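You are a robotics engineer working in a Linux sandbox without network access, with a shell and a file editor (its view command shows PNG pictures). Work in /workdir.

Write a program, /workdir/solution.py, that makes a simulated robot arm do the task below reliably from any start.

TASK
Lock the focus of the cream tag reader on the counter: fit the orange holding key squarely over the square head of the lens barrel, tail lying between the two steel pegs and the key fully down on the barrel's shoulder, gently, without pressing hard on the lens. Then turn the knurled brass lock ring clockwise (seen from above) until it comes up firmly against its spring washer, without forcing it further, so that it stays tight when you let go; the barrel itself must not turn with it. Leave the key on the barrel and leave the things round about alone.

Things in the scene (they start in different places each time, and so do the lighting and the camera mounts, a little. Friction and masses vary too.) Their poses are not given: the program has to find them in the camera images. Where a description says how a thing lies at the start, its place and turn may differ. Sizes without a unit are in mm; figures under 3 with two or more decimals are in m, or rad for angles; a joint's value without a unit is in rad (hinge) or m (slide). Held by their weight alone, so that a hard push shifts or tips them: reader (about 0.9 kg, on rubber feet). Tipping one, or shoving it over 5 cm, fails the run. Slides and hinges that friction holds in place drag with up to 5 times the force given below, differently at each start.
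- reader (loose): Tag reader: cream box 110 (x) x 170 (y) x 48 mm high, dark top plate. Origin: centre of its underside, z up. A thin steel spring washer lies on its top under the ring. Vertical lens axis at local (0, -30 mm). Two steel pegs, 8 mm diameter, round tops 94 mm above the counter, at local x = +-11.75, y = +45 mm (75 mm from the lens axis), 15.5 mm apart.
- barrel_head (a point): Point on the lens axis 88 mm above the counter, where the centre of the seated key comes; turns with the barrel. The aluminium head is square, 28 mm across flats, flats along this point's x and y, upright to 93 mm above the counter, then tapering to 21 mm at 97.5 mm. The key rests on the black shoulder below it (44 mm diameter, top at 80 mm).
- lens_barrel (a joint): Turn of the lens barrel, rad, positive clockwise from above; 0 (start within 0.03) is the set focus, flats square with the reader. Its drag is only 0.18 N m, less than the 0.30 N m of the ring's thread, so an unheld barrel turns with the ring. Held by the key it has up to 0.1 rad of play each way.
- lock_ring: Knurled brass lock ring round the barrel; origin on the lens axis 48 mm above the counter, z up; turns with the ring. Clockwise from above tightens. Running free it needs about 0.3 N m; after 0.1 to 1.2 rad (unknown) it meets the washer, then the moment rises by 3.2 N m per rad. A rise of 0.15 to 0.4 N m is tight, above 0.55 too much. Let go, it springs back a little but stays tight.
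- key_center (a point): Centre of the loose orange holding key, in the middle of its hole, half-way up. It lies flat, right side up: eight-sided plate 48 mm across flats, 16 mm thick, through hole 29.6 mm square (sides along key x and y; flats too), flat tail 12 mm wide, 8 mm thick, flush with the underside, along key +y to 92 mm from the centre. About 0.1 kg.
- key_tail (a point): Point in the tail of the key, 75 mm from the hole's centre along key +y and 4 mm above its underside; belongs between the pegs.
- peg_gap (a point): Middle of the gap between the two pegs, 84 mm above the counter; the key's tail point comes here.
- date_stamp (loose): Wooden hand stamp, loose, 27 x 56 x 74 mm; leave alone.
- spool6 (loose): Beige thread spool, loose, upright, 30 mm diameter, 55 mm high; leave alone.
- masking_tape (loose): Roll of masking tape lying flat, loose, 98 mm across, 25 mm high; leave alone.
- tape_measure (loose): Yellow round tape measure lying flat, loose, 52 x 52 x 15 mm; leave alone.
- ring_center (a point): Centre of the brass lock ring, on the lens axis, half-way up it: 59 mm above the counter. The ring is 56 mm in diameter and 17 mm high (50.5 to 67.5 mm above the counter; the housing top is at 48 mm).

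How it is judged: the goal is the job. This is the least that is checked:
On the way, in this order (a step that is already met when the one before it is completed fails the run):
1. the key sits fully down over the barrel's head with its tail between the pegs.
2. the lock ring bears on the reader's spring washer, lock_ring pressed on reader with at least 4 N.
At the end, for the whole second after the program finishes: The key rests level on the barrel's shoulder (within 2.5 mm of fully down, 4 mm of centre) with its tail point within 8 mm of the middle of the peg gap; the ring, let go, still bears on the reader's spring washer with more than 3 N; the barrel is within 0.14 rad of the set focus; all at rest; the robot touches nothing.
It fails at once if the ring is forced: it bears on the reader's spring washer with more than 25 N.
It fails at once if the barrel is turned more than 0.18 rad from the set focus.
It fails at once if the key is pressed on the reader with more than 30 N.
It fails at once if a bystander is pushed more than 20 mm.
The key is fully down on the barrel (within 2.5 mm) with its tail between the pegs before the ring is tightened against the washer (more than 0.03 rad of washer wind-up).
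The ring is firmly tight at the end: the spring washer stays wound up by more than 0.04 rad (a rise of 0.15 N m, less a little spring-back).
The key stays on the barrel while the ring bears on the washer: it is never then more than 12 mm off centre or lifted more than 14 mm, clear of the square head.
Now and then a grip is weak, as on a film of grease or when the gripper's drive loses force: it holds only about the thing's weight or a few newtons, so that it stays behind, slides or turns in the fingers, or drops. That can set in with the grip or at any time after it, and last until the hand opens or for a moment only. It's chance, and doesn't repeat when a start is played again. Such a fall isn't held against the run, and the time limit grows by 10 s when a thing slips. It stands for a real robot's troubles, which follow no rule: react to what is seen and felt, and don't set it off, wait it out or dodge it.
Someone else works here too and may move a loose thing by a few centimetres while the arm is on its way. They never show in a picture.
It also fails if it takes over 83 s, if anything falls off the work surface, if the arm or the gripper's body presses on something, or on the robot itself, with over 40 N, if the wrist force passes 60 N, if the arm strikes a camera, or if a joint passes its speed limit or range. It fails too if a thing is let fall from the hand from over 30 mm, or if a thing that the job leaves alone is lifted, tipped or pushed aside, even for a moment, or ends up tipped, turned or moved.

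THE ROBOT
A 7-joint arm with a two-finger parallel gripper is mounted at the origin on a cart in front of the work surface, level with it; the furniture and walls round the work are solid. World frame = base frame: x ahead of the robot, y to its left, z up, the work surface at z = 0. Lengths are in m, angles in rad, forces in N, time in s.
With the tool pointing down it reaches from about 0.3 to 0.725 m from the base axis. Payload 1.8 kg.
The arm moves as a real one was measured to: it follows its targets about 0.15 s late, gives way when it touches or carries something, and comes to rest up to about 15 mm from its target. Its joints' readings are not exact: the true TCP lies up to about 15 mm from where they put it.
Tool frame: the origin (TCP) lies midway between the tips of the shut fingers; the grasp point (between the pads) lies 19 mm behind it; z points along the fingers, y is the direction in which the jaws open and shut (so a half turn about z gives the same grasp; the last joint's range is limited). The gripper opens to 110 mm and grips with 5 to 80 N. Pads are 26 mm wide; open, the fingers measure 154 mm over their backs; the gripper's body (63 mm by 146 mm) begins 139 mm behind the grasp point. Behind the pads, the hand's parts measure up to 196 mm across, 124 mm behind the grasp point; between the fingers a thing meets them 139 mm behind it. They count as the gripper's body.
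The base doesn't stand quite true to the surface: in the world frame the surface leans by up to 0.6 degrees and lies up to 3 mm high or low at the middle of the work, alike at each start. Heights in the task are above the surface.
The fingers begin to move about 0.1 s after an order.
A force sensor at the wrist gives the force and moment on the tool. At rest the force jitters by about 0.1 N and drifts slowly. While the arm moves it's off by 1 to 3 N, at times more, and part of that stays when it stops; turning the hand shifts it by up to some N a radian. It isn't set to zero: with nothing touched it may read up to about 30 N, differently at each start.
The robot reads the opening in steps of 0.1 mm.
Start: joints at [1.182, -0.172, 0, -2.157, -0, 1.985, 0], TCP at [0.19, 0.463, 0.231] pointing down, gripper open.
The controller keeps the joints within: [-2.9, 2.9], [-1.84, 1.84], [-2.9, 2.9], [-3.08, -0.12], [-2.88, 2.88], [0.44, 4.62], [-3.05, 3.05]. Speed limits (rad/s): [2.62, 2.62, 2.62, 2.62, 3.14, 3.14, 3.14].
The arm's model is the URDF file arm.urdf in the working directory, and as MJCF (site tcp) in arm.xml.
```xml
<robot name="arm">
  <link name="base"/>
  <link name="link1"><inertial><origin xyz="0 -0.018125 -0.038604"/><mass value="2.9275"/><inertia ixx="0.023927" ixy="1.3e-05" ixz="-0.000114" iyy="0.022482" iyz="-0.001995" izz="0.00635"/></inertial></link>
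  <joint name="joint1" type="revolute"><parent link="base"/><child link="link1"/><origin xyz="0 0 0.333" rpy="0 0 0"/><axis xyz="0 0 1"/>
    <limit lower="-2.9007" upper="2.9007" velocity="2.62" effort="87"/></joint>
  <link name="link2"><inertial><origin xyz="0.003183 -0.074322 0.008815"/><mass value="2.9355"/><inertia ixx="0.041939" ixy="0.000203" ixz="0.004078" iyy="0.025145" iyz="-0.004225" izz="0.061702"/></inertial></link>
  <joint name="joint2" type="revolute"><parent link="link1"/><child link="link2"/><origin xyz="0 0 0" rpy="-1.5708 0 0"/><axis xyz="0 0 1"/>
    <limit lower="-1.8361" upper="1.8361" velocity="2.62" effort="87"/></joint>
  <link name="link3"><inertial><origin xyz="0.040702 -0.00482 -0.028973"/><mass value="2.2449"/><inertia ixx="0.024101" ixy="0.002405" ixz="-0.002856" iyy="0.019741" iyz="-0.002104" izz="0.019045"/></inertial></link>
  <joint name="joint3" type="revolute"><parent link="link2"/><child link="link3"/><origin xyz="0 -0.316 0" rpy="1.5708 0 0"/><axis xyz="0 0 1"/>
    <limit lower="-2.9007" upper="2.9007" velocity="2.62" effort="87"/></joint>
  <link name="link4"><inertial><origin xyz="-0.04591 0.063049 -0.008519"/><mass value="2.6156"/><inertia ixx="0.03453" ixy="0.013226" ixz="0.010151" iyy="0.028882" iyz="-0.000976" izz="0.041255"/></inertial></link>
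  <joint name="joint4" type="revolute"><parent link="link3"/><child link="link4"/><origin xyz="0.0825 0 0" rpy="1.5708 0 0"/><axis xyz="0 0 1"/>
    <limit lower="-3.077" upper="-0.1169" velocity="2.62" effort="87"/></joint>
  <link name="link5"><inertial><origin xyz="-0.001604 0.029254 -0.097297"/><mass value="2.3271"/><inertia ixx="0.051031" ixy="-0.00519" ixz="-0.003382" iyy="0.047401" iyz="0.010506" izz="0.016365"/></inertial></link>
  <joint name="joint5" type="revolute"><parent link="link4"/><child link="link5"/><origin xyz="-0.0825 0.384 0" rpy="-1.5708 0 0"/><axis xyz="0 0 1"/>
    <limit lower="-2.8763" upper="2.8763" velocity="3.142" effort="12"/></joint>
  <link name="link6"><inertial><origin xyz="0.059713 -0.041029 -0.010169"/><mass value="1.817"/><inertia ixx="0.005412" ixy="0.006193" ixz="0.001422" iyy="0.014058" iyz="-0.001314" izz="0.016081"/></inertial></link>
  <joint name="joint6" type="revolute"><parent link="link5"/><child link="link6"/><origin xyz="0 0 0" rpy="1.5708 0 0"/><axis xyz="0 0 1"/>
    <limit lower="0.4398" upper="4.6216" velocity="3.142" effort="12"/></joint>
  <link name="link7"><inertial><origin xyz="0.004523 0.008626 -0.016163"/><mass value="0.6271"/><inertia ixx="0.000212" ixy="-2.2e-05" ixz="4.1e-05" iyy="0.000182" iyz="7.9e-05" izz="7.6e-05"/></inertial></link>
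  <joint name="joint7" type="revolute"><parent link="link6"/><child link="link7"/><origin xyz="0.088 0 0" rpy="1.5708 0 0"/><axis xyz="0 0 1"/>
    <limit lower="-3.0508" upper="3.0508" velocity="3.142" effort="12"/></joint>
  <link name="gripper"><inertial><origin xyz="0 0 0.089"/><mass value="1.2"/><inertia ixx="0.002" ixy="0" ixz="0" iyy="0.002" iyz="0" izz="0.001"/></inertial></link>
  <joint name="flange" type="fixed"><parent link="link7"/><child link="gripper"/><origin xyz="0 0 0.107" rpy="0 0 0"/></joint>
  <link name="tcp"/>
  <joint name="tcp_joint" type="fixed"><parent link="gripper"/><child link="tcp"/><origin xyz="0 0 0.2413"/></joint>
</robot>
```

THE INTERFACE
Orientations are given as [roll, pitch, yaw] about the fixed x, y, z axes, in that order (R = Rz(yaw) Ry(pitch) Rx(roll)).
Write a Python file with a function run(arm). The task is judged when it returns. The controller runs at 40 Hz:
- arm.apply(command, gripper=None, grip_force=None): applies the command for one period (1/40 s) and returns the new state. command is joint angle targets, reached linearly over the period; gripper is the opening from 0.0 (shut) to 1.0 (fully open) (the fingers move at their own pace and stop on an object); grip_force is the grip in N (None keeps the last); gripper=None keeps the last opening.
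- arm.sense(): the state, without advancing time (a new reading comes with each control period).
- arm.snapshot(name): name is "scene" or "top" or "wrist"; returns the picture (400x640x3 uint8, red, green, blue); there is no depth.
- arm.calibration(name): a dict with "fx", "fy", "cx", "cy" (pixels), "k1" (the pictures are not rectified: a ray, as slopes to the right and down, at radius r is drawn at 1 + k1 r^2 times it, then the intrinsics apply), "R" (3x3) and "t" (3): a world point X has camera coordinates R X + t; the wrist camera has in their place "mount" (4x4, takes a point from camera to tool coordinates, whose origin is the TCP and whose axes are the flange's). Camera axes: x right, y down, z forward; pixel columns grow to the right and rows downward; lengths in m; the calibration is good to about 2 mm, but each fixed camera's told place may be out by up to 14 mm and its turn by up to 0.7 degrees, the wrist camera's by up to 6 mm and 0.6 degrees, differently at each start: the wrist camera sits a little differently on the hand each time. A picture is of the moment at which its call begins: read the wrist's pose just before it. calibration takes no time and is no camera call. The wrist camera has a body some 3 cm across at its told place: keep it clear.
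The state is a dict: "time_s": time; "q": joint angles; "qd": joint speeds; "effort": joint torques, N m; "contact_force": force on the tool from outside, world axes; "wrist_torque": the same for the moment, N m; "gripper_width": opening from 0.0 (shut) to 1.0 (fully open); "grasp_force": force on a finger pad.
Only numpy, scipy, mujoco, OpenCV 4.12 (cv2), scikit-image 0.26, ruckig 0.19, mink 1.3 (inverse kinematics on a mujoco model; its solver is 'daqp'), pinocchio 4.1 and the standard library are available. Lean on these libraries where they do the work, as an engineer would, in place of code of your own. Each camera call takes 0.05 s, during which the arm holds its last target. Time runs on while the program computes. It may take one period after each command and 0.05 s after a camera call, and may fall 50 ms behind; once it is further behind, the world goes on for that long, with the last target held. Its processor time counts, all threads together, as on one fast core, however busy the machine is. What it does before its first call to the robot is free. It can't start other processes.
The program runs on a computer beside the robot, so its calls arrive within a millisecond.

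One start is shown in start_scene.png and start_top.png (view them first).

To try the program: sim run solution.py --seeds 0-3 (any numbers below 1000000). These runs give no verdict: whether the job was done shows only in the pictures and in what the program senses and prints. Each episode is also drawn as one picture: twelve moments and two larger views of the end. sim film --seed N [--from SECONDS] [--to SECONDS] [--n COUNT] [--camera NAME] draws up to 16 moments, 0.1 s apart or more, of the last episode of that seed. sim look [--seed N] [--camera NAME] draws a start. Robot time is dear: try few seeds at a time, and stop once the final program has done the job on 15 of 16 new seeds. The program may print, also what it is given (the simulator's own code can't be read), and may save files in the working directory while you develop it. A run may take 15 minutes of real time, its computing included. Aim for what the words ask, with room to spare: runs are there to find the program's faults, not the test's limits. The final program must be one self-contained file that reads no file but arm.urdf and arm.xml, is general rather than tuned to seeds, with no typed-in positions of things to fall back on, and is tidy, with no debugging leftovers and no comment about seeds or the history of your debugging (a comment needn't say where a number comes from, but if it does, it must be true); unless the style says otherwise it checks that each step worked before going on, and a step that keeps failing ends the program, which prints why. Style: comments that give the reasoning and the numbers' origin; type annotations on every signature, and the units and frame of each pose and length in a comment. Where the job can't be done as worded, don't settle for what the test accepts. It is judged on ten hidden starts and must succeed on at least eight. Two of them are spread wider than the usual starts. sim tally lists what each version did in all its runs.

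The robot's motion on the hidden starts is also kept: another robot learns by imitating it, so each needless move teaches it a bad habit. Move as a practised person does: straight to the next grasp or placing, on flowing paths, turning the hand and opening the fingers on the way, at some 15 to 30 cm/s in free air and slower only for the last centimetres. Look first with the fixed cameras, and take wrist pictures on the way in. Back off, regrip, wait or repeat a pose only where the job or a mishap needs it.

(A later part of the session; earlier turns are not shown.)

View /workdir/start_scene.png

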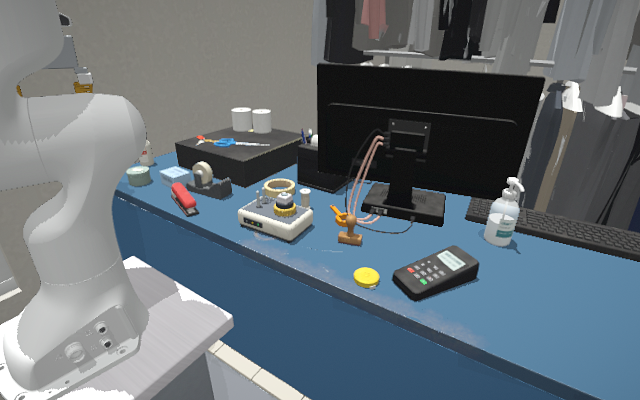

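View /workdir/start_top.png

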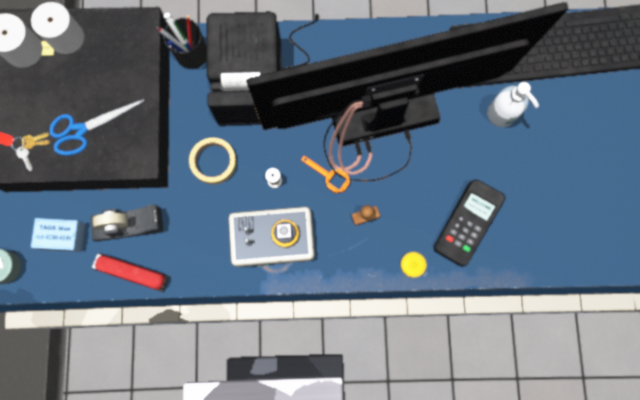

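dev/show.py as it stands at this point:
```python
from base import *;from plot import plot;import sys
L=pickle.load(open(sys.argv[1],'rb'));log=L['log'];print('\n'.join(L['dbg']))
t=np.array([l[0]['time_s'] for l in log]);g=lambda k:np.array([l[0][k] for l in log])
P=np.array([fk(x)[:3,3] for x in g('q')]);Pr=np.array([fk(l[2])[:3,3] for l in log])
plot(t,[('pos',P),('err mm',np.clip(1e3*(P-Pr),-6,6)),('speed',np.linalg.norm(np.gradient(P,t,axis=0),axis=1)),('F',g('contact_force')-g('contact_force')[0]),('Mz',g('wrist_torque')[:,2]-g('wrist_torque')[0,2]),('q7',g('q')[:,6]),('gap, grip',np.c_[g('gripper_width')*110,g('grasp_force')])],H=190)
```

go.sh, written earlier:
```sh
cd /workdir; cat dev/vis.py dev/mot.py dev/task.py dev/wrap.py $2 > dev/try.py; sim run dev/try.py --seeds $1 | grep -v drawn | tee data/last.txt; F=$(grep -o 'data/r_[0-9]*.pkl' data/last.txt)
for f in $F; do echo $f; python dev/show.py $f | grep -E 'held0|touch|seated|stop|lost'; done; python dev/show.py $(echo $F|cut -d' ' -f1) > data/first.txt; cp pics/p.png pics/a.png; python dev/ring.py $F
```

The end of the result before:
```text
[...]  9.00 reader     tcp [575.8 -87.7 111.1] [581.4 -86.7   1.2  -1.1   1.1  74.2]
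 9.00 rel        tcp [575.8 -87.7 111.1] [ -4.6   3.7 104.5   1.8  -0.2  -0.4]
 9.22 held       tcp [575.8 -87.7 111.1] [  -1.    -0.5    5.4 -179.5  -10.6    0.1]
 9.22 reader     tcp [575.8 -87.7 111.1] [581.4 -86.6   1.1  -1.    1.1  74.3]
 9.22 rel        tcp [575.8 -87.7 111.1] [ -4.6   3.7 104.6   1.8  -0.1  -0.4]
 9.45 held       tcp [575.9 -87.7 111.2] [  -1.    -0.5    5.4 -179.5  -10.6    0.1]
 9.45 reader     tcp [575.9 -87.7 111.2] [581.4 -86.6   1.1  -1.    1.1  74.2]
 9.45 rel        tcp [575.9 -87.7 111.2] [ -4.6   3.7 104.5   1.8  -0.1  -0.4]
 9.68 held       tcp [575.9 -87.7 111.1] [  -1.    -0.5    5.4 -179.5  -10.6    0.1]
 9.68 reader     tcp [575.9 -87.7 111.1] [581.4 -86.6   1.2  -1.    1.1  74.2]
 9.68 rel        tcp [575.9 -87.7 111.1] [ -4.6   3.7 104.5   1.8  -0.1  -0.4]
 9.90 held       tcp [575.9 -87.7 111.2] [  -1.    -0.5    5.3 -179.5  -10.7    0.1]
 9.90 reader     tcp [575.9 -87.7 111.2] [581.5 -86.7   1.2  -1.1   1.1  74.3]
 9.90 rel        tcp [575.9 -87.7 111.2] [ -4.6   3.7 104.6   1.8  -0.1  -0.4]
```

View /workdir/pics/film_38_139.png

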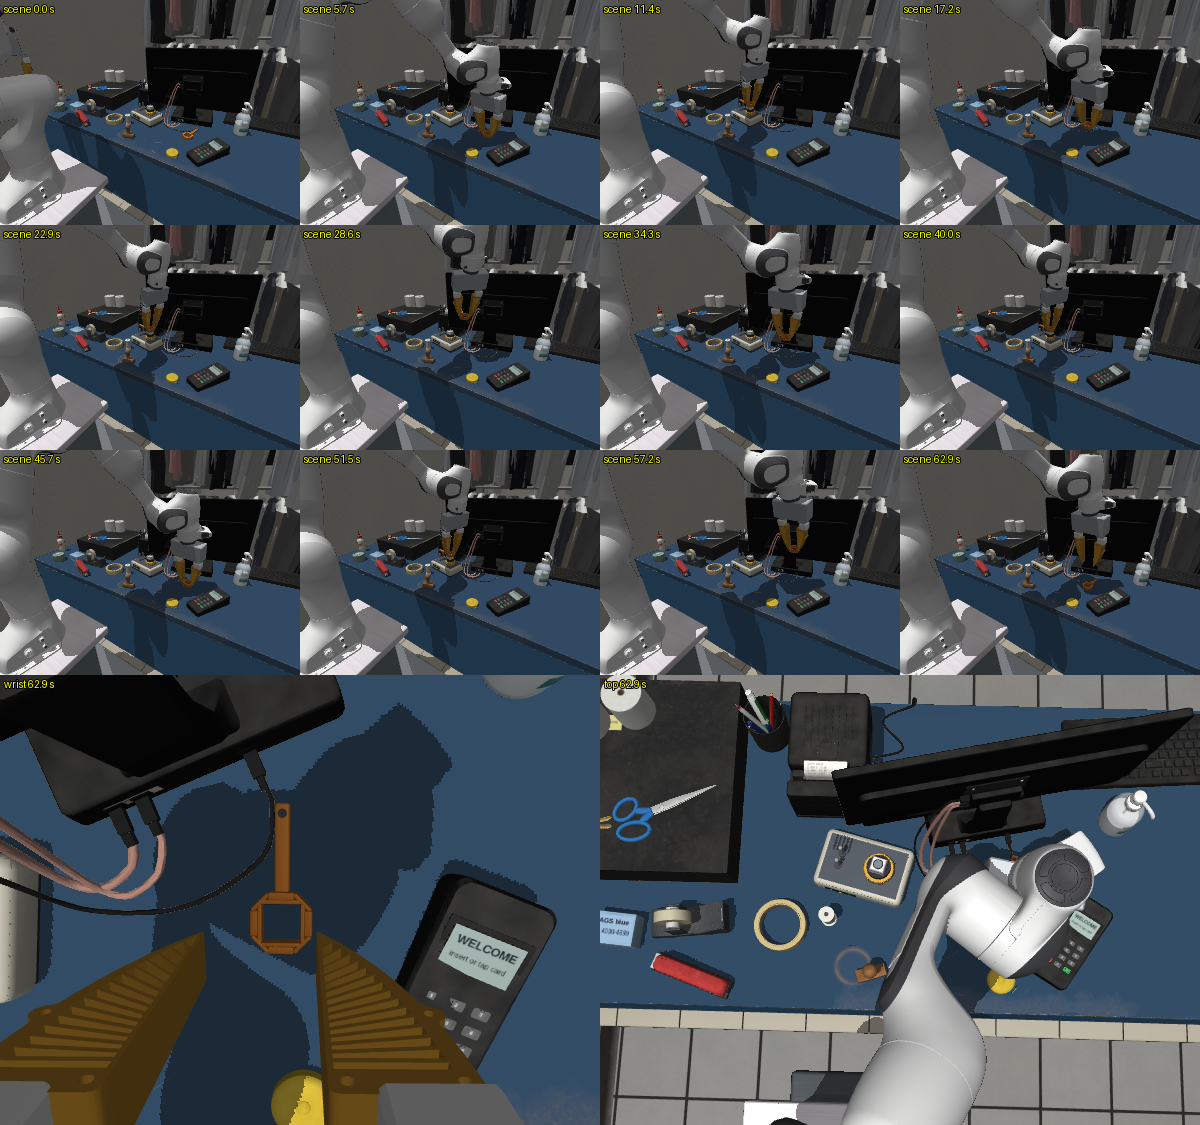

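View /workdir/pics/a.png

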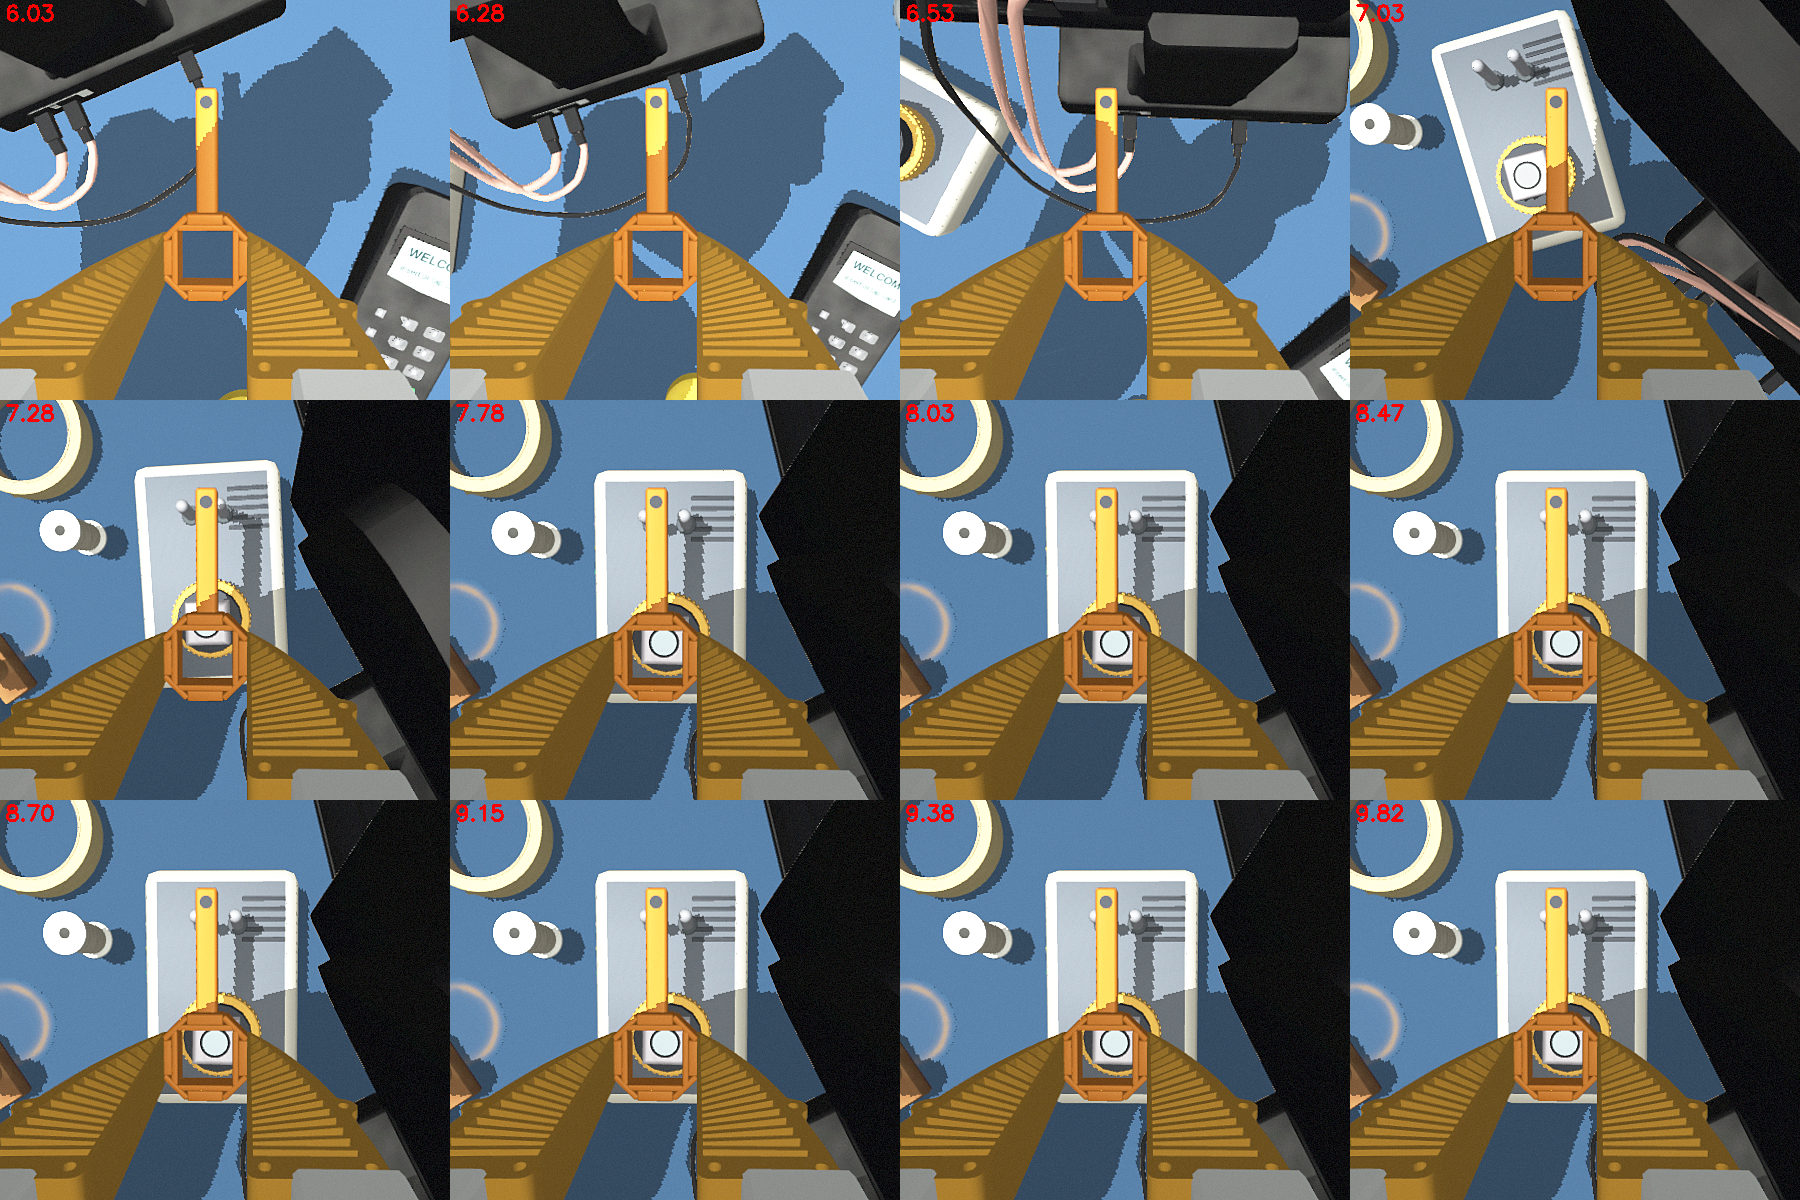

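```bash
cd /workdir; python dev/show.py data/r_14133278.pkl >/dev/null; for c in top scene; do p=$(sim film --seed 139 --from 6.6 --to 9 --n 4 --camera $c | grep -o '/workdir/pics/[^ ]*png'); cp $p pics/b_$c.png; done; python -c "
import cv2,numpy as np
a=[cv2.imread('pics/b_%s.png'%c) for c in('top','scene')];print(a[0].shape);cv2.imwrite('pics/b.png',cv2.resize(np.vstack(a),None,fx=1.5,fy=1.5))"
```

View /workdir/pics/p.png

View /workdir/pics/b.png

```text
(900, 1200, 3)
```

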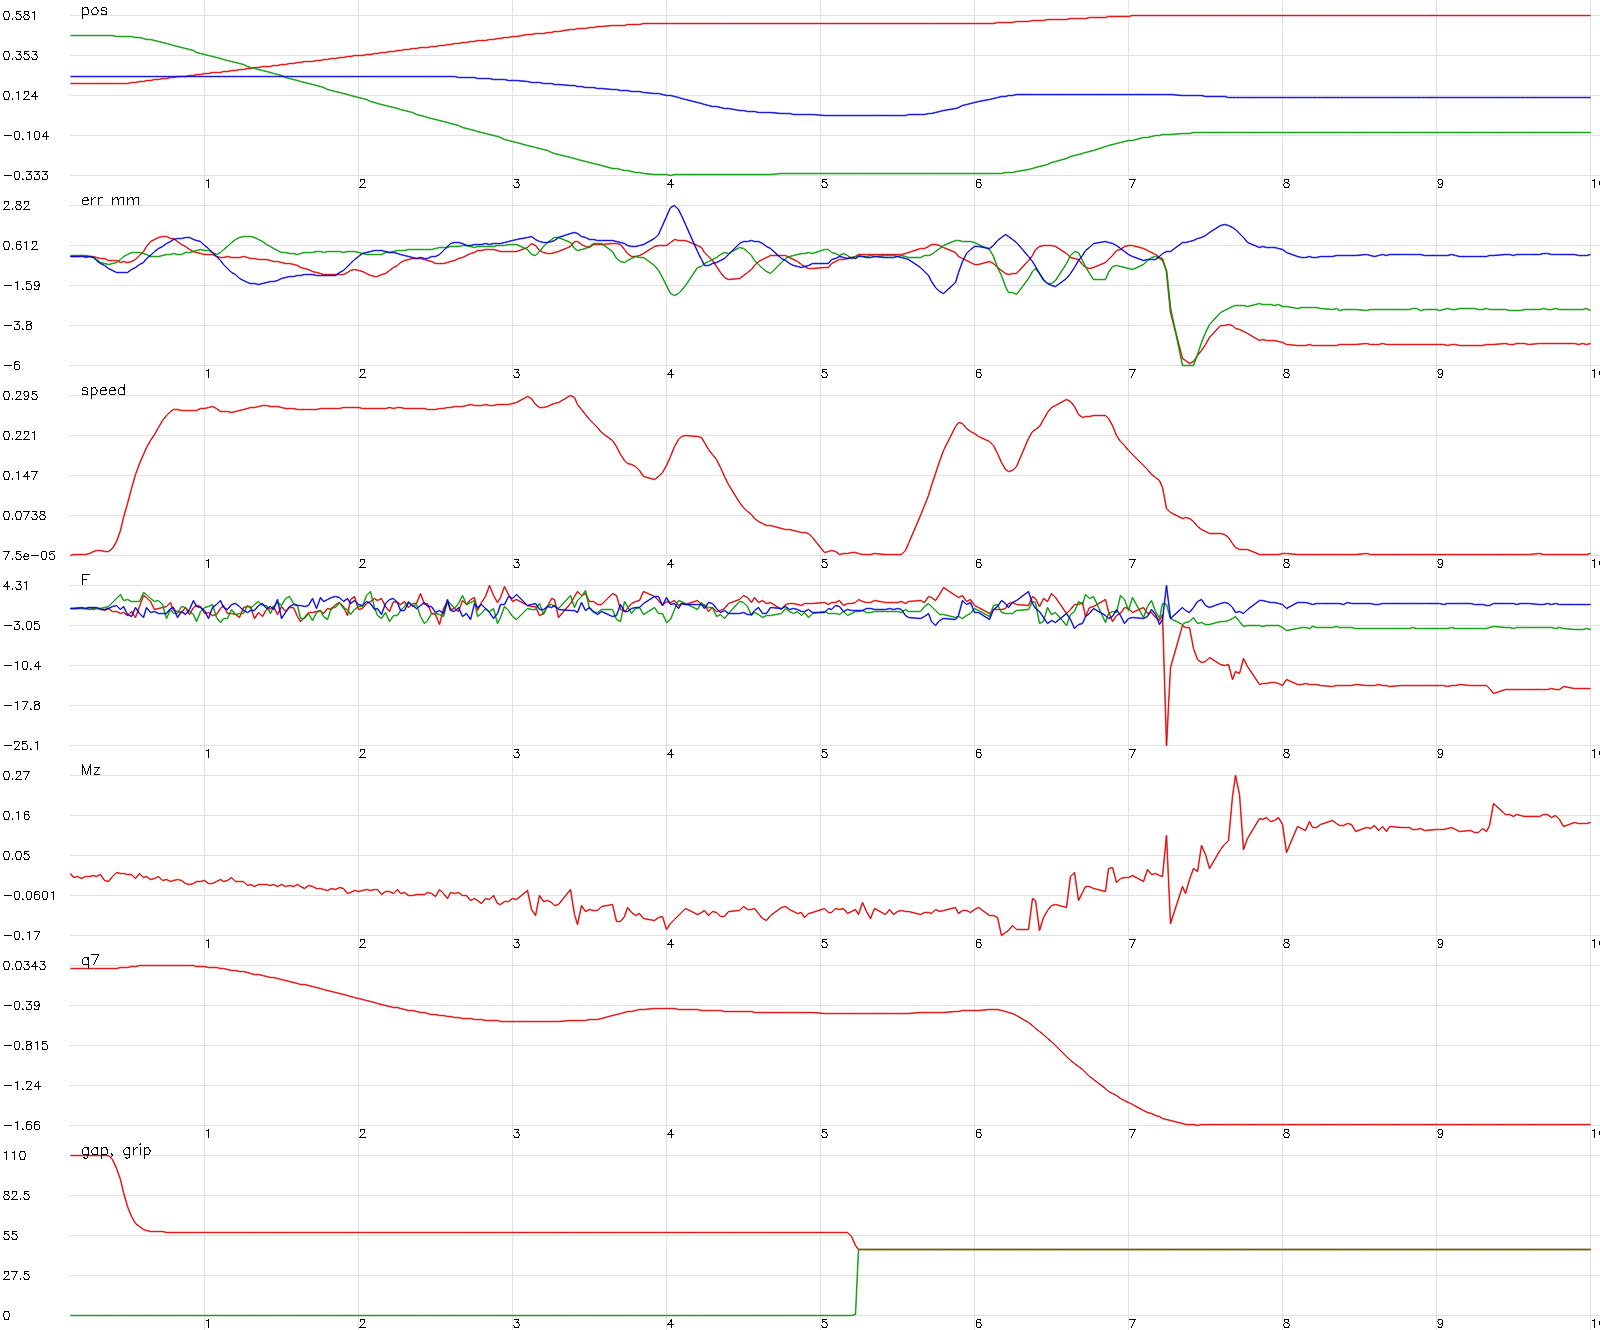

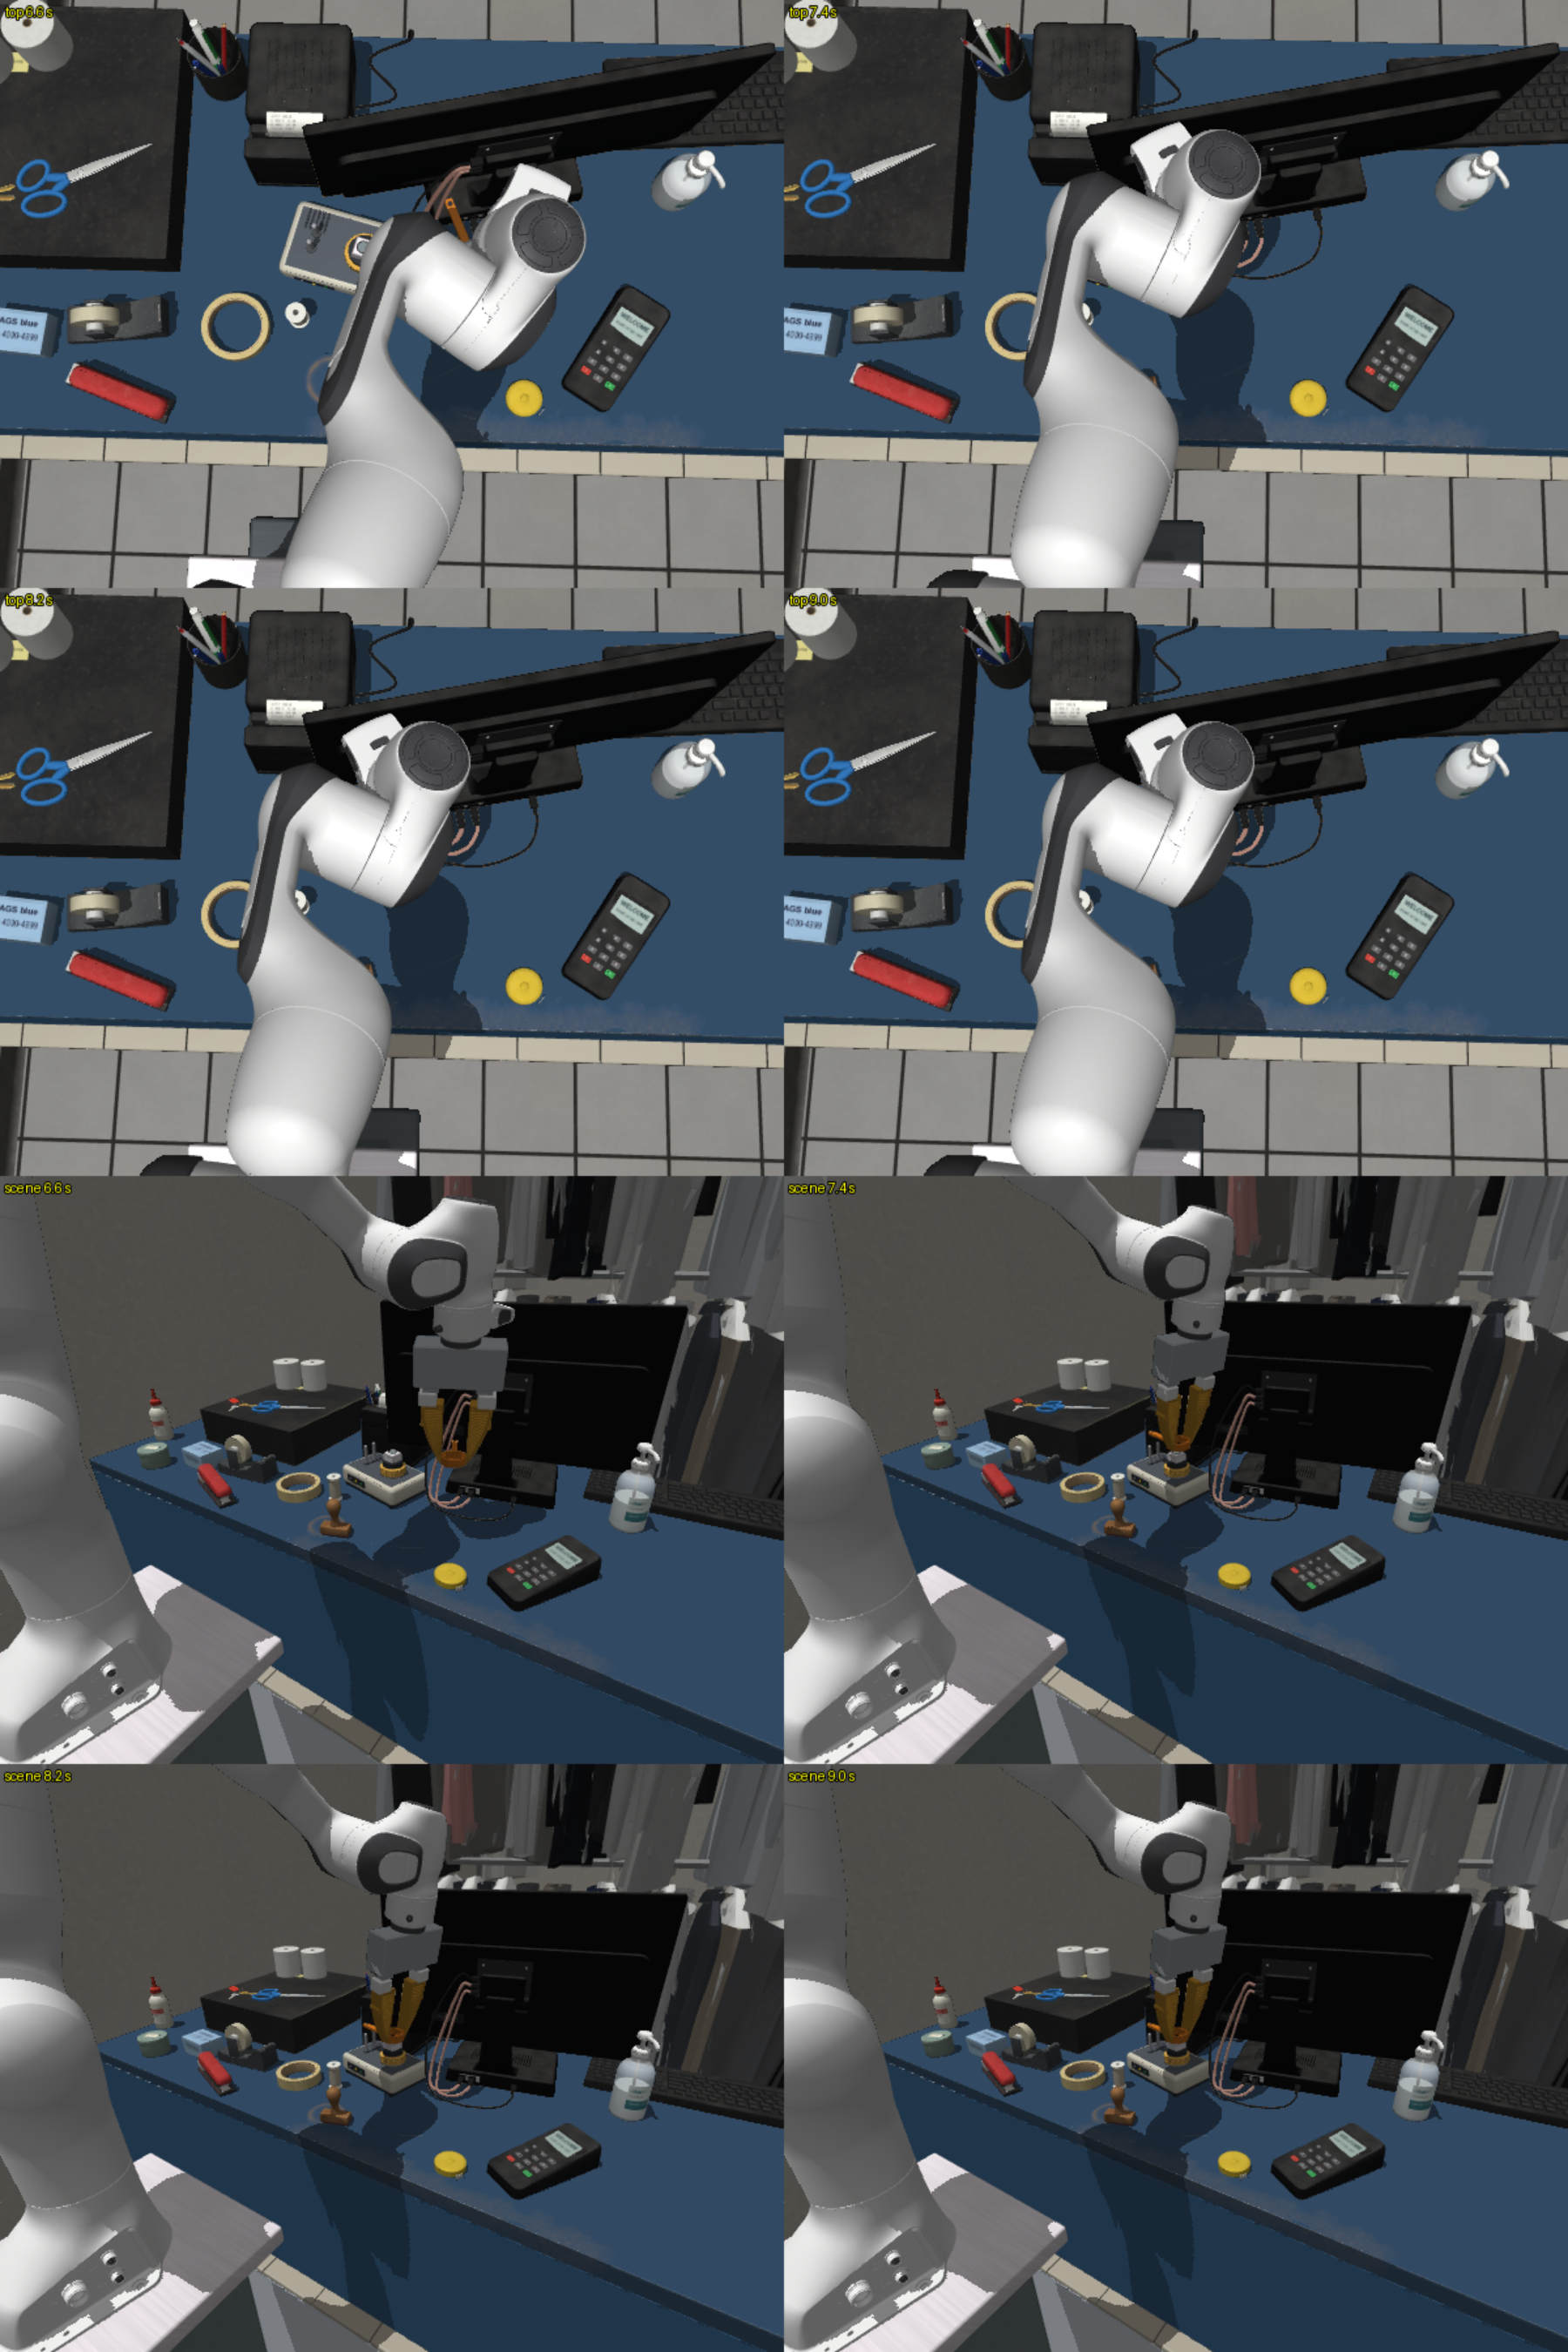

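```bash
cd /workdir && cat dev/task.py
```

```bash
cd /workdir && cat dev/mot.py; cat dev/go.sh dev/wrap.py
```

```bash
cd /workdir && cat dev/vis.py; ls data pics | head -200
```

```text


# -------------------------------------------------------------------------------------- task

WORK_CENTRE, WORK_EXTENT = (0.52, 0.0, 0.0), (0.22, 0.5)   # world, m: the counter within reach
TRIES = 4
CLEAR_HEIGHT = HEAD_TOP + 0.04   # m, world: the TCP is clear of everything that stands about
KEY_LEAN = 0.17    # rad: keeps the wrist camera 4 cm further from the monitor behind the key
KEY_BITE = 0.006   # m, TCP above the key's underside: the leaning fingertips just clear the counter
KEY_WEIGHT = 1.0   # N
KEY_OPENING = 0.057    # m: 4.5 mm clear a side; the fingers' backs may be close to a neighbour
RING_OPENING = 0.068   # m: 6 mm clear a side
GRIP = 45.0        # N: the ring pulls on the pads with up to 30 N, so friction of 0.35 will do
SWIVEL_GRIP = 10.0   # N: loose enough for the counter to turn a crooked key level
RING_BITE = 0.056  # m, TCP above the counter: 11 mm of pad on the ring, 8 mm over the housing
# A pad on the ring meets the key's tail 0.89 rad either side of square-on. This swing stays 4 mm
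# short of that, and one stroke covers the longest free run (1.2 rad) plus the wind-up.
RING_SWING = 0.74
FREE_MOMENT = 0.30   # N m, the thread's drag according to the task
RISE = 0.25          # N m: with the arm's run-on this ends near the middle of "tight" (0.15 to 0.4)
# Under its own weight the reader spins on its feet at some 0.38 N m, before the ring is tight.
# Bearing down on the ring, rather than on key or lens, triples the load on the feet.
HOLD_DOWN = 20.0     # N


class RingFeel:
    """Reads the washer's wind-up from the moment felt over one stroke of the ring.

    The moment steps up as barrel and thread break loose, runs level, then climbs (by about
    2.2 N m per rad of the hand's turn, as felt). The thread's drag may differ from the task's
    figure, so the rise is counted from the level stretch just before the climb.
    """

    def __init__(self, free: float | None) -> None:
        """`free` is the free-running moment (N m) if an earlier stroke has shown it."""
        self.angles, self.moments = [0.0], [0.0]
        self.known = free is not None
        self.level = FREE_MOMENT if free is None else free
        self.met_at: float | None = None   # the angle at which the climb was recognised

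    def add(self, angle: float, moment: float) -> None:
        """Note the moment (N m) after turning by `angle` (rad) in this stroke."""
        self.angles.append(max(angle, self.angles[-1] + 1e-6))
        self.moments.append(moment)
        if self.met_at is not None or angle < 0.09:
            return
        # A step is over within 0.02 rad; only the washer keeps climbing through three such spans.
        marks = np.interp(angle - np.array([0.075, 0.05, 0.025, 0]), self.angles, self.moments)
        if angle > 0.13 and np.all(np.diff(marks) > 0.02):
            self.met_at = angle
        elif np.ptp(marks) < 0.04:
            # Early on the barrel may still be taking up its play, which needs less than the thread.
            self.level = max(marks[0], FREE_MOMENT) if angle < 0.22 else marks[0]

    @property
    def rise(self) -> float:
        """The moment above free running (N m)."""
        return self.moments[-1] - self.level

    @property
    def tight(self) -> bool:
        """Whether the washer is wound up far enough."""
        if self.known or self.met_at is not None:
            return self.rise >= RISE
        return self.rise >= RISE + 0.1 and self.angles[-1] > 0.13   # never force it, climb or not

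    @property
    def stalled(self) -> bool:
        """Whether the hand turns without the ring: too little moment, or a climb that gave out."""
        angle = self.angles[-1]
        return ((angle > 0.06 and self.rise < -0.7 * FREE_MOMENT)
                or (self.met_at is not None and angle > self.met_at + 0.12))


class Job:
    """The whole task, with what is known of the key and the reader."""

    def __init__(self, arm: Any) -> None:
        self.arm, self.hand = arm, Hand(arm)
        self.lens = arm.calibration("wrist")
        self.mount = self.lens["mount"]           # camera pose, tool frame
        self.key = self.reader = np.eye(4)        # world poses, set by survey()
        self.held = np.eye(4)                     # the gripped key's pose, tool frame
        self.home = self.picked_at = self.hand.stance   # at the start; where the key was gripped
        self.floor = self.home[Z]                 # world height the TCP may sink to for the key
        self.looked_at = -np.inf

    @property
    def holding(self) -> bool:
        """Whether the jaws are shut on something as wide as the key."""
        return self.hand.opening == 0 and self.hand.gap > 0.036

    def rise(self, height: float) -> None:
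        """Lift the TCP straight up to at least this world height (m)."""
        goal = self.hand.stance
        goal[Z] = max(goal[Z], height)
        self.hand.aim(goal)
        self.hand.finish()

    # ---- looking

    def look(self) -> tuple[Picture, Array]:
        """A wrist picture taken on the move, and the tool's world pose at that moment."""
        hand = self.hand
        hand.step(lead=1.0)   # centres the camera call's two-period hold on the path
        tool, gap, self.looked_at = hand.tool(), hand.gap, hand.now
        picture = Picture(self.arm.snapshot("wrist"), self.lens, tool @ self.mount)
        picture.hide_fingers(tool, gap)
        hand.step()
        return picture, tool

    def look_due(self, interval: float = 0.25) -> bool:
        """Whether the last wrist picture is `interval` seconds old."""
        return self.hand.now >= self.looked_at + interval

    def look_from_above(self) -> Picture:
        """A picture from the fixed top camera."""
        told, view = self.arm.calibration("top"), np.eye(4)
        view[:3, :3], view[:3, 3] = told["R"], told["t"]
        return Picture(self.arm.snapshot("top"), told, inv(view))

    def fit_key(self, picture: Picture, guess: Array, spread: tuple[float, float, float],
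                over_barrel: bool = False) -> Array | None:
        """The key's world pose near the world pose `guess`, or None. See fit_outline()."""
        outline = key_outline(carry(inv(guess), picture.camera[:3, 3]), over_barrel)
        return fit_outline(picture, WARM, outline, guess, spread)

    def see_key(self, picture: Picture) -> bool:
        """Update the lying key's pose, searching round about in case it has been moved."""
        spread = (0.01, 0.012, 0.1)
        found = self.fit_key(picture, level(self.key), spread)
        if found is None:
            guess = search(picture, KEY, self.key, (0.08, 0.08), 0.7, self.hand.keep_moving)
            found = None if guess is None else self.fit_key(picture, guess, spread)
        DBG('key', self.hand, found)
        if found is not None:
            self.key = found
        return found is not None

    def see_reader(self, picture: Picture) -> bool:
        """Update the reader's pose, searching round about in case it has been moved."""
        spread = (0.01, 0.02, 0.1)
        found = fit_outline(picture, LIGHT, reader_outline(), level(self.reader), spread)
        if found is None:
            guess = search(picture, READER_BORDER, self.reader, (0.07, 0.07), 0.4,
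                           self.hand.keep_moving)
            if guess is not None:
                found = fit_outline(picture, LIGHT, reader_outline(), guess, spread)
        DBG('reader', self.hand, found)
        if found is not None:
            self.reader = found
        return found is not None

    def key_is_seated(self, picture: Picture) -> bool:
        """Whether the key lies down on the shoulder with its tail between the pegs."""
        seat = self.reader @ pose((0, 0, SHOULDER))
        key = self.fit_key(picture, seat, (0.005, 0.02, 0.05), over_barrel=True)
        DBG('seated', self.hand, None if key is None else inv(seat) @ key)
        if key is None:
            return False
        # Caught on the head or a peg it would be 10 mm or more higher; the picture is good to 2.
        hub, tail = carry(inv(seat) @ key, np.array([(0, 0, 0), (0.075, 0, 0)]))
        return norm(hub[:2]) < 0.003 and abs(tail[1]) < 0.004 and max(hub[2], tail[2]) < 0.005

    def locate_key(self, above: Picture) -> None:
        """Find the key in a top picture. That is only good to 3 cm, so the hand must stay high."""
        key = search(above, KEY, pose(WORK_CENTRE), WORK_EXTENT, np.pi, self.hand.keep_moving)
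        if key is None:
            raise Failure("the key is not to be seen on the counter")
        self.key, self.floor = key, CLEAR_HEIGHT

    def survey(self) -> None:
        """Find key and reader from above and set off; check the wrist camera on the fingers."""
        hand = self.hand
        above = self.look_from_above()
        mount = calibrate_mount(self.arm.snapshot("wrist"), self.lens, hand.gap)
        if mount is None:
            raise Failure("the wrist camera does not show the fingers where they should be")
        self.mount = mount
        DBG('mount', hand, self.mount @ inv(self.lens['mount']))
        self.locate_key(above)
        hand.steer(self.grasp_stance(), clear=self.home[Z], floor=self.floor)
        hand.opening = KEY_OPENING
        reader = search(above, READER, pose(WORK_CENTRE), WORK_EXTENT, np.pi, hand.keep_moving)
        if reader is None:
            raise Failure("the reader is not to be seen on the counter")
        self.reader = reader
        DBG('topkey', hand, self.key); DBG('topreader', hand, self.reader)

    # ---- the key

    def grasp_stance(self) -> Array:
        """Jaws across the key's side flats, camera over the tail, whatever the key's pitch."""
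        lean = np.clip(KEY_LEAN + np.arcsin(self.key[2, 0]), -0.3, 0.5)
        return np.array([*self.key[:2, 3], self.key[2, 3] + KEY_BITE, heading(self.key), lean])

    def seat_stance(self) -> Array:
        """The stance that puts the held key level and fully down over the barrel's head."""
        lean = np.arctan2(self.held[2, 0], self.held[0, 0])
        if abs(lean - KEY_LEAN) < 0.03:   # within what a picture can tell, and what the hole allows
            lean = KEY_LEAN
        yaw = heading(self.reader) - heading(tool_pose((0, 0, 0, 0, lean)) @ self.held)
        middle = np.array([0, 0, KEY_THICK / 2])
        offset = carry(tool_pose((0, 0, 0, yaw, lean)) @ self.held, middle)
        return np.array([*(carry(self.reader, middle + (0, 0, SHOULDER)) - offset), yaw, lean])

    def pick_key(self, may_have_fallen: bool) -> None:
        """Close in on the key under the wrist camera's guidance and grip it."""
        hand = self.hand
        reader_seen, deadline = False, hand.now + 9
        while True:
            goal = self.grasp_stance()
            beside = hand.steer(goal, clear=self.home[Z], floor=self.floor)
            above = hand.tool()[2, 3] - goal[Z]   # m
            if beside < 0.20 and self.look_due():
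                picture, tool = self.look()
                if beside < 0.14 and self.see_key(picture):
                    self.floor = tool[2, 3] - 0.13   # never sink far on an old picture
                if not reader_seen and beside > 0.05:   # in passing, while the hand is empty
                    reader_seen = self.see_reader(picture)
            hand.step()
            if beside < 0.002 and above < 0.0012:
                break
            if above < 0.06 and hand.bump > (6 if above < 0.005 else 12):
                hand.halt()
                if above < 0.005:   # the counter, a little sooner than thought
                    break
                self.rise(goal[Z] + 0.06)
                raise Mishap("the fingers met something on the way down to the key")
            if hand.now > deadline:
                raise Mishap("the wrist camera did not find the key")
        hand.work_jaws(0.0, GRIP)
        self.picked_at = hand.stance
        if abs(hand.gap - 2 * KEY_HALF) > 0.008:
            hand.work_jaws(KEY_OPENING, GRIP)
            self.rise(goal[Z] + 0.06)
            raise Mishap("the jaws did not close on the key's flats")
        picture, tool = self.look()
        key = self.fit_key(picture, level(self.key), (0.002, 0.012, 0.1), over_barrel=True)
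        if key is None:
            raise Mishap("the key is not where it should be in the jaws")
        dot = picture.project(carry(key, np.array([[(TAIL_DOT, 0, TAIL_THICK)]])))
        DBG('held0 dot %.2f' % picture.sample(WARM, dot).item(), hand, None)
        if may_have_fallen and picture.sample(WARM, dot).item() > 0.27:   # orange, not grey
            hand.work_jaws(KEY_OPENING, GRIP)
            raise Failure("the key lies upside down")
        self.held, hand.lift = inv(tool) @ key, KEY_WEIGHT
        DBG('held0 %.1f' % (hand.gap*1e3), hand, self.held)

    def carry_key(self) -> None:
        """Line the key up just above the barrel's head, watching that it stays in the jaws."""
        hand = self.hand
        gripped, doubts, deadline = self.held, 0, hand.now + 8
        while True:
            goal = self.seat_stance()
            # The key travels 25 mm over the head and waits, if it must, 7 mm over it.
            hover = goal[Z] + HEAD_TOP - SHOULDER + 0.007
            beside = hand.steer(goal, clear=hover + 0.018, floor=hover)
            if self.look_due(0.2):
                picture, tool = self.look()
                key = self.fit_key(picture, tool @ gripped, (0.002, 0.02, 0.05), over_barrel=True)
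                DBG('held', hand, None if key is None else inv(tool) @ key)
                shift, turn = (np.inf, np.inf) if key is None else apart(tool @ gripped, key)
                doubts = doubts + 1 if shift > 0.005 or turn > 0.1 else 0
                if doubts == 1:
                    self.looked_at = -np.inf   # look again at once
                elif doubts > 1:
                    raise Mishap("the key slipped in the jaws")
                else:
                    self.key, self.held = key, inv(tool) @ key
                    if beside < 0.10 and self.see_reader(picture):
                        offset = inv(self.reader) @ key
                        DBG('rel', hand, offset)
                        # The head's taper takes up 4 mm, the pegs' round tops about 0.05 rad.
                        if (norm(offset[:2, 3]) < 0.002 and abs(heading(offset)) < 0.02
                                and offset[2, 3] < HEAD_TOP + 0.02):
                            return
            hand.step()
            if not self.holding:
                raise Mishap("the key dropped out of the jaws")
            if hand.now > deadline:
                raise Mishap("the key could not be lined up with the barrel")

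    def lower_key(self) -> bool:
        """Lower the key until it touches; False if it caught before reaching the shoulder."""
        hand, seat = self.hand, self.seat_stance()
        hand.aim(seat - (0, 0, 0.004, 0, 0), climb=0.03)   # 4 mm more covers the height's error
        while not hand.arrived:
            hand.step()
            if not self.holding:
                raise Mishap("the key dropped out of the jaws")
            above = hand.tool()[2, 3] - seat[Z]
            if hand.bump > (3.5 if above < 0.003 else 9.0):
                hand.halt()
                DBG('touch %.1f %.1fN' % (above*1e3, hand.bump), hand, None)
                return above < 0.004
        return True

    def carry_until(self, done: Callable[[], bool]) -> None:
        """Move on until `done` or until the key drops, keeping track of where it would fall."""
        while self.holding and not done():
            self.key = self.hand.tool() @ self.held
            self.hand.step()

    def put_key_back(self) -> None:
        """Lay a key that has slipped in the jaws back where it came from, unless it drops first."""
        hand, spot = self.hand, self.picked_at + (0, 0, 0.002, 0, 0)
        if norm(hand.stance[:2] - spot[:2]) > 0.015 or hand.stance[Z] > spot[Z] + 0.07:
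            # It may hang by its hub, tail down: carry it high, and land the tail while drawing
            # back, so that it unfolds right side up. More lean keeps the camera off the monitor.
            ahead = 0.03 * np.array([np.cos(spot[YAW]), np.sin(spot[YAW])])
            over = np.array([*(spot[:2] + ahead), spot[Z] + TAIL_END + 0.004, spot[YAW], 0.3])
            high = HEAD_TOP + TAIL_END + 0.01
            if hand.beside(over) > 0.05:
                hand.aim((*hand.stance[:2], high, *hand.stance[YAW:]))
                self.carry_until(lambda: hand.stance[Z] > high - 0.04)
                hand.steer(over, clear=high, floor=high)
                self.carry_until(lambda: hand.beside(over) < 0.02)
            hand.steer(over, clear=high)
            self.carry_until(lambda: norm(hand.stance - over) < 0.004)
            hand.grip = SWIVEL_GRIP
            for share in np.linspace(0, 1, 30):
                if self.holding:
                    hand.aim(over + share * (spot + (0, 0, 0.07, 0, 0) - over))
                    hand.step()
        hand.grip = SWIVEL_GRIP
        hand.aim(spot, climb=0.07)
        self.carry_until(lambda: hand.arrived or hand.bump > 12)
        hand.brake()

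    def let_go(self) -> None:
        """After a mishap: stop, put down what is held, and open the jaws."""
        hand = self.hand
        hand.brake()
        if self.holding:
            self.put_key_back()
        if hand.opening == 0 and not self.holding:   # shut jaws may be down in the key's hole
            self.rise(self.picked_at[Z] + 0.04)
        hand.lift = 0.0
        hand.work_jaws(KEY_OPENING, GRIP)

    def find_lost_key(self) -> bool:
        """Look for the key after a mishap, from ever further off; True if it lies seated."""
        hand = self.hand
        # The fingers hide the lower half of the picture, so the second look is from further back.
        yaw = self.picked_at[YAW]
        behind = self.key[:2, 3] - 0.05 * np.array([np.cos(yaw), np.sin(yaw)])
        for stance in (hand.stance, np.array([*behind, 0.20, yaw, KEY_LEAN])):
            hand.steer(stance, clear=stance[Z])
            hand.finish()
            picture, tool = self.look()
            if self.see_reader(picture) and self.key_is_seated(picture):
                return True
            for rest in (0.0, BODY_TOP, SHOULDER + 0.01):   # on counter, housing or barrel
                around = pose((*self.key[:2, 3], self.reader[2, 3] + rest))
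                guess = search(picture, KEY, around, (0.16, 0.16), np.pi, hand.keep_moving)
                if guess is None:
                    continue
                key = self.fit_key(picture, guess, (0.01, 0.1 if rest else 0.012, 0.1), rest > 0)
                DBG('lost %.2f' % rest, hand, key)
                if key is not None and abs(key[2, 3] - around[2, 3]) < 0.025:
                    self.key, self.floor = key, tool[2, 3] - 0.13
                    return False
        hand.steer(self.home, clear=self.home[Z])   # out of the top camera's way
        hand.finish()
        self.locate_key(self.look_from_above())
        return False

    def install_key(self) -> None:
        """Get the key seated on the barrel, and leave the jaws open round it."""
        hand = self.hand
        for attempt in range(TRIES):
            try:
                self.pick_key(may_have_fallen=attempt > 0)
                for _ in range(TRIES):
                    self.carry_key()
                    if self.lower_key():
                        break
                else:
                    raise Mishap("the key keeps catching on the barrel's head")
                hand.lift = 0.0
                hand.work_jaws(RING_OPENING, GRIP)
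                picture, _ = self.look()
                if self.see_reader(picture) and self.key_is_seated(picture):
                    return
                raise Mishap("the key is not seated")
            except Mishap as mishap:
                print(f"{hand.now:.1f} s: {mishap}")
                self.let_go()
                if self.find_lost_key():
                    return
        raise Failure(f"the key was not seated in {TRIES} tries")

    # ---- the ring

    def reach_ring(self) -> None:
        """Slide the open jaws down past the key to the ring, turning back to start a stroke."""
        hand = self.hand
        hand.opening, deadline = RING_OPENING, hand.now + 6
        while True:
            centre = carry(self.reader, np.array([0, 0, RING_BITE]))
            # Joint 7 allows a heading of about 2.9 rad from the direction the arm reaches in.
            yaw = min(heading(self.reader) + RING_SWING, np.arctan2(centre[1], centre[0]) + 2.85)
            goal = np.array([*centre, yaw, 0.0])
            if norm(goal[:2] - hand.stance[:2]) > 0.005:
                hand.steer(goal, clear=CLEAR_HEIGHT)
            else:
                hand.aim(goal, climb=0.05)
            if self.look_due() and not hand.arrived and abs(goal[YAW] - hand.stance[YAW]) > 0.05:
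                self.see_reader(self.look()[0])
            hand.step()
            if hand.arrived and norm(goal - hand.stance) < 0.001:
                return
            if hand.bump > 12 or hand.now > deadline:
                hand.halt()
                raise Failure("the jaws could not be brought round the ring")

    def turn_ring(self, feel: RingFeel, gauge: Callable[[], float]) -> None:
        """Turn the gripped ring until it is tight, the grip slips or the stroke is used up."""
        hand = self.hand
        start, end = hand.tool(), heading(self.reader) - RING_SWING
        hand.press(HOLD_DOWN)
        while True:
            # The arm runs on for 0.1 s after an order, so slow down once the moment climbs.
            hand.run_axes({YAW: -float(np.interp(feel.rise, (0.05, 0.18), (0.45, 0.15)))})
            hand.step()
            tool = hand.tool()
            feel.add(wrap(heading(start) - heading(tool)), gauge())
            sunk = start[2, 3] - tool[2, 3] > 0.003   # a weak grip slides down under the push
            if feel.tight or feel.stalled or sunk or hand.stance[YAW] < end:
                hand.halt()
                DBG('stop a=%.3f level=%.3f rise=%.3f met=%s %s' % (feel.angles[-1], feel.level, feel.rise, feel.met_at, (feel.tight, feel.stalled, sunk)), hand, None)
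                hand.press(0.0)
                return

    def tighten_ring(self) -> None:
        """Tighten the ring, taking a fresh grip if it slips or needs a second stroke."""
        hand, free, turned = self.hand, None, 0.0
        for _ in range(TRIES):
            self.reach_ring()
            hand.wait(LAG * PERIOD)
            gauge, feel = hand.moment_gauge(), RingFeel(free)
            hand.yielding = True   # the ring, not the picture, now says where its axis is
            hand.work_jaws(0.0, GRIP)
            if abs(hand.gap - 2 * RING_RADIUS) < 0.008:
                self.turn_ring(feel, gauge)
            hand.work_jaws(RING_OPENING, GRIP)
            hand.yielding = False
            if feel.tight:
                return
            print(f"{hand.now:.1f} s: the ring is not tight yet, taking a fresh grip")
            turned += feel.angles[-1]
            if turned > 0.1:   # the next stroke may start on the washer, without a level stretch
                free = feel.level
        raise Failure(f"the ring did not come tight in {TRIES} strokes")


def run(arm: Any) -> None:
    """Lock the reader's focus."""
    job = Job(arm)
    try:
        job.survey()
        job.install_key()
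        job.tighten_ring()
        job.rise(CLEAR_HEIGHT)
        picture, _ = job.look()
        if not (job.see_reader(picture) and job.key_is_seated(picture)):
            raise Failure("the ring is tight, but the key is no longer seen to be seated")
        print("Done: the key is seated and the ring is tight.")
    except Failure as failure:
        print(f"Stopped: {failure}")
        job.rise(CLEAR_HEIGHT)
```

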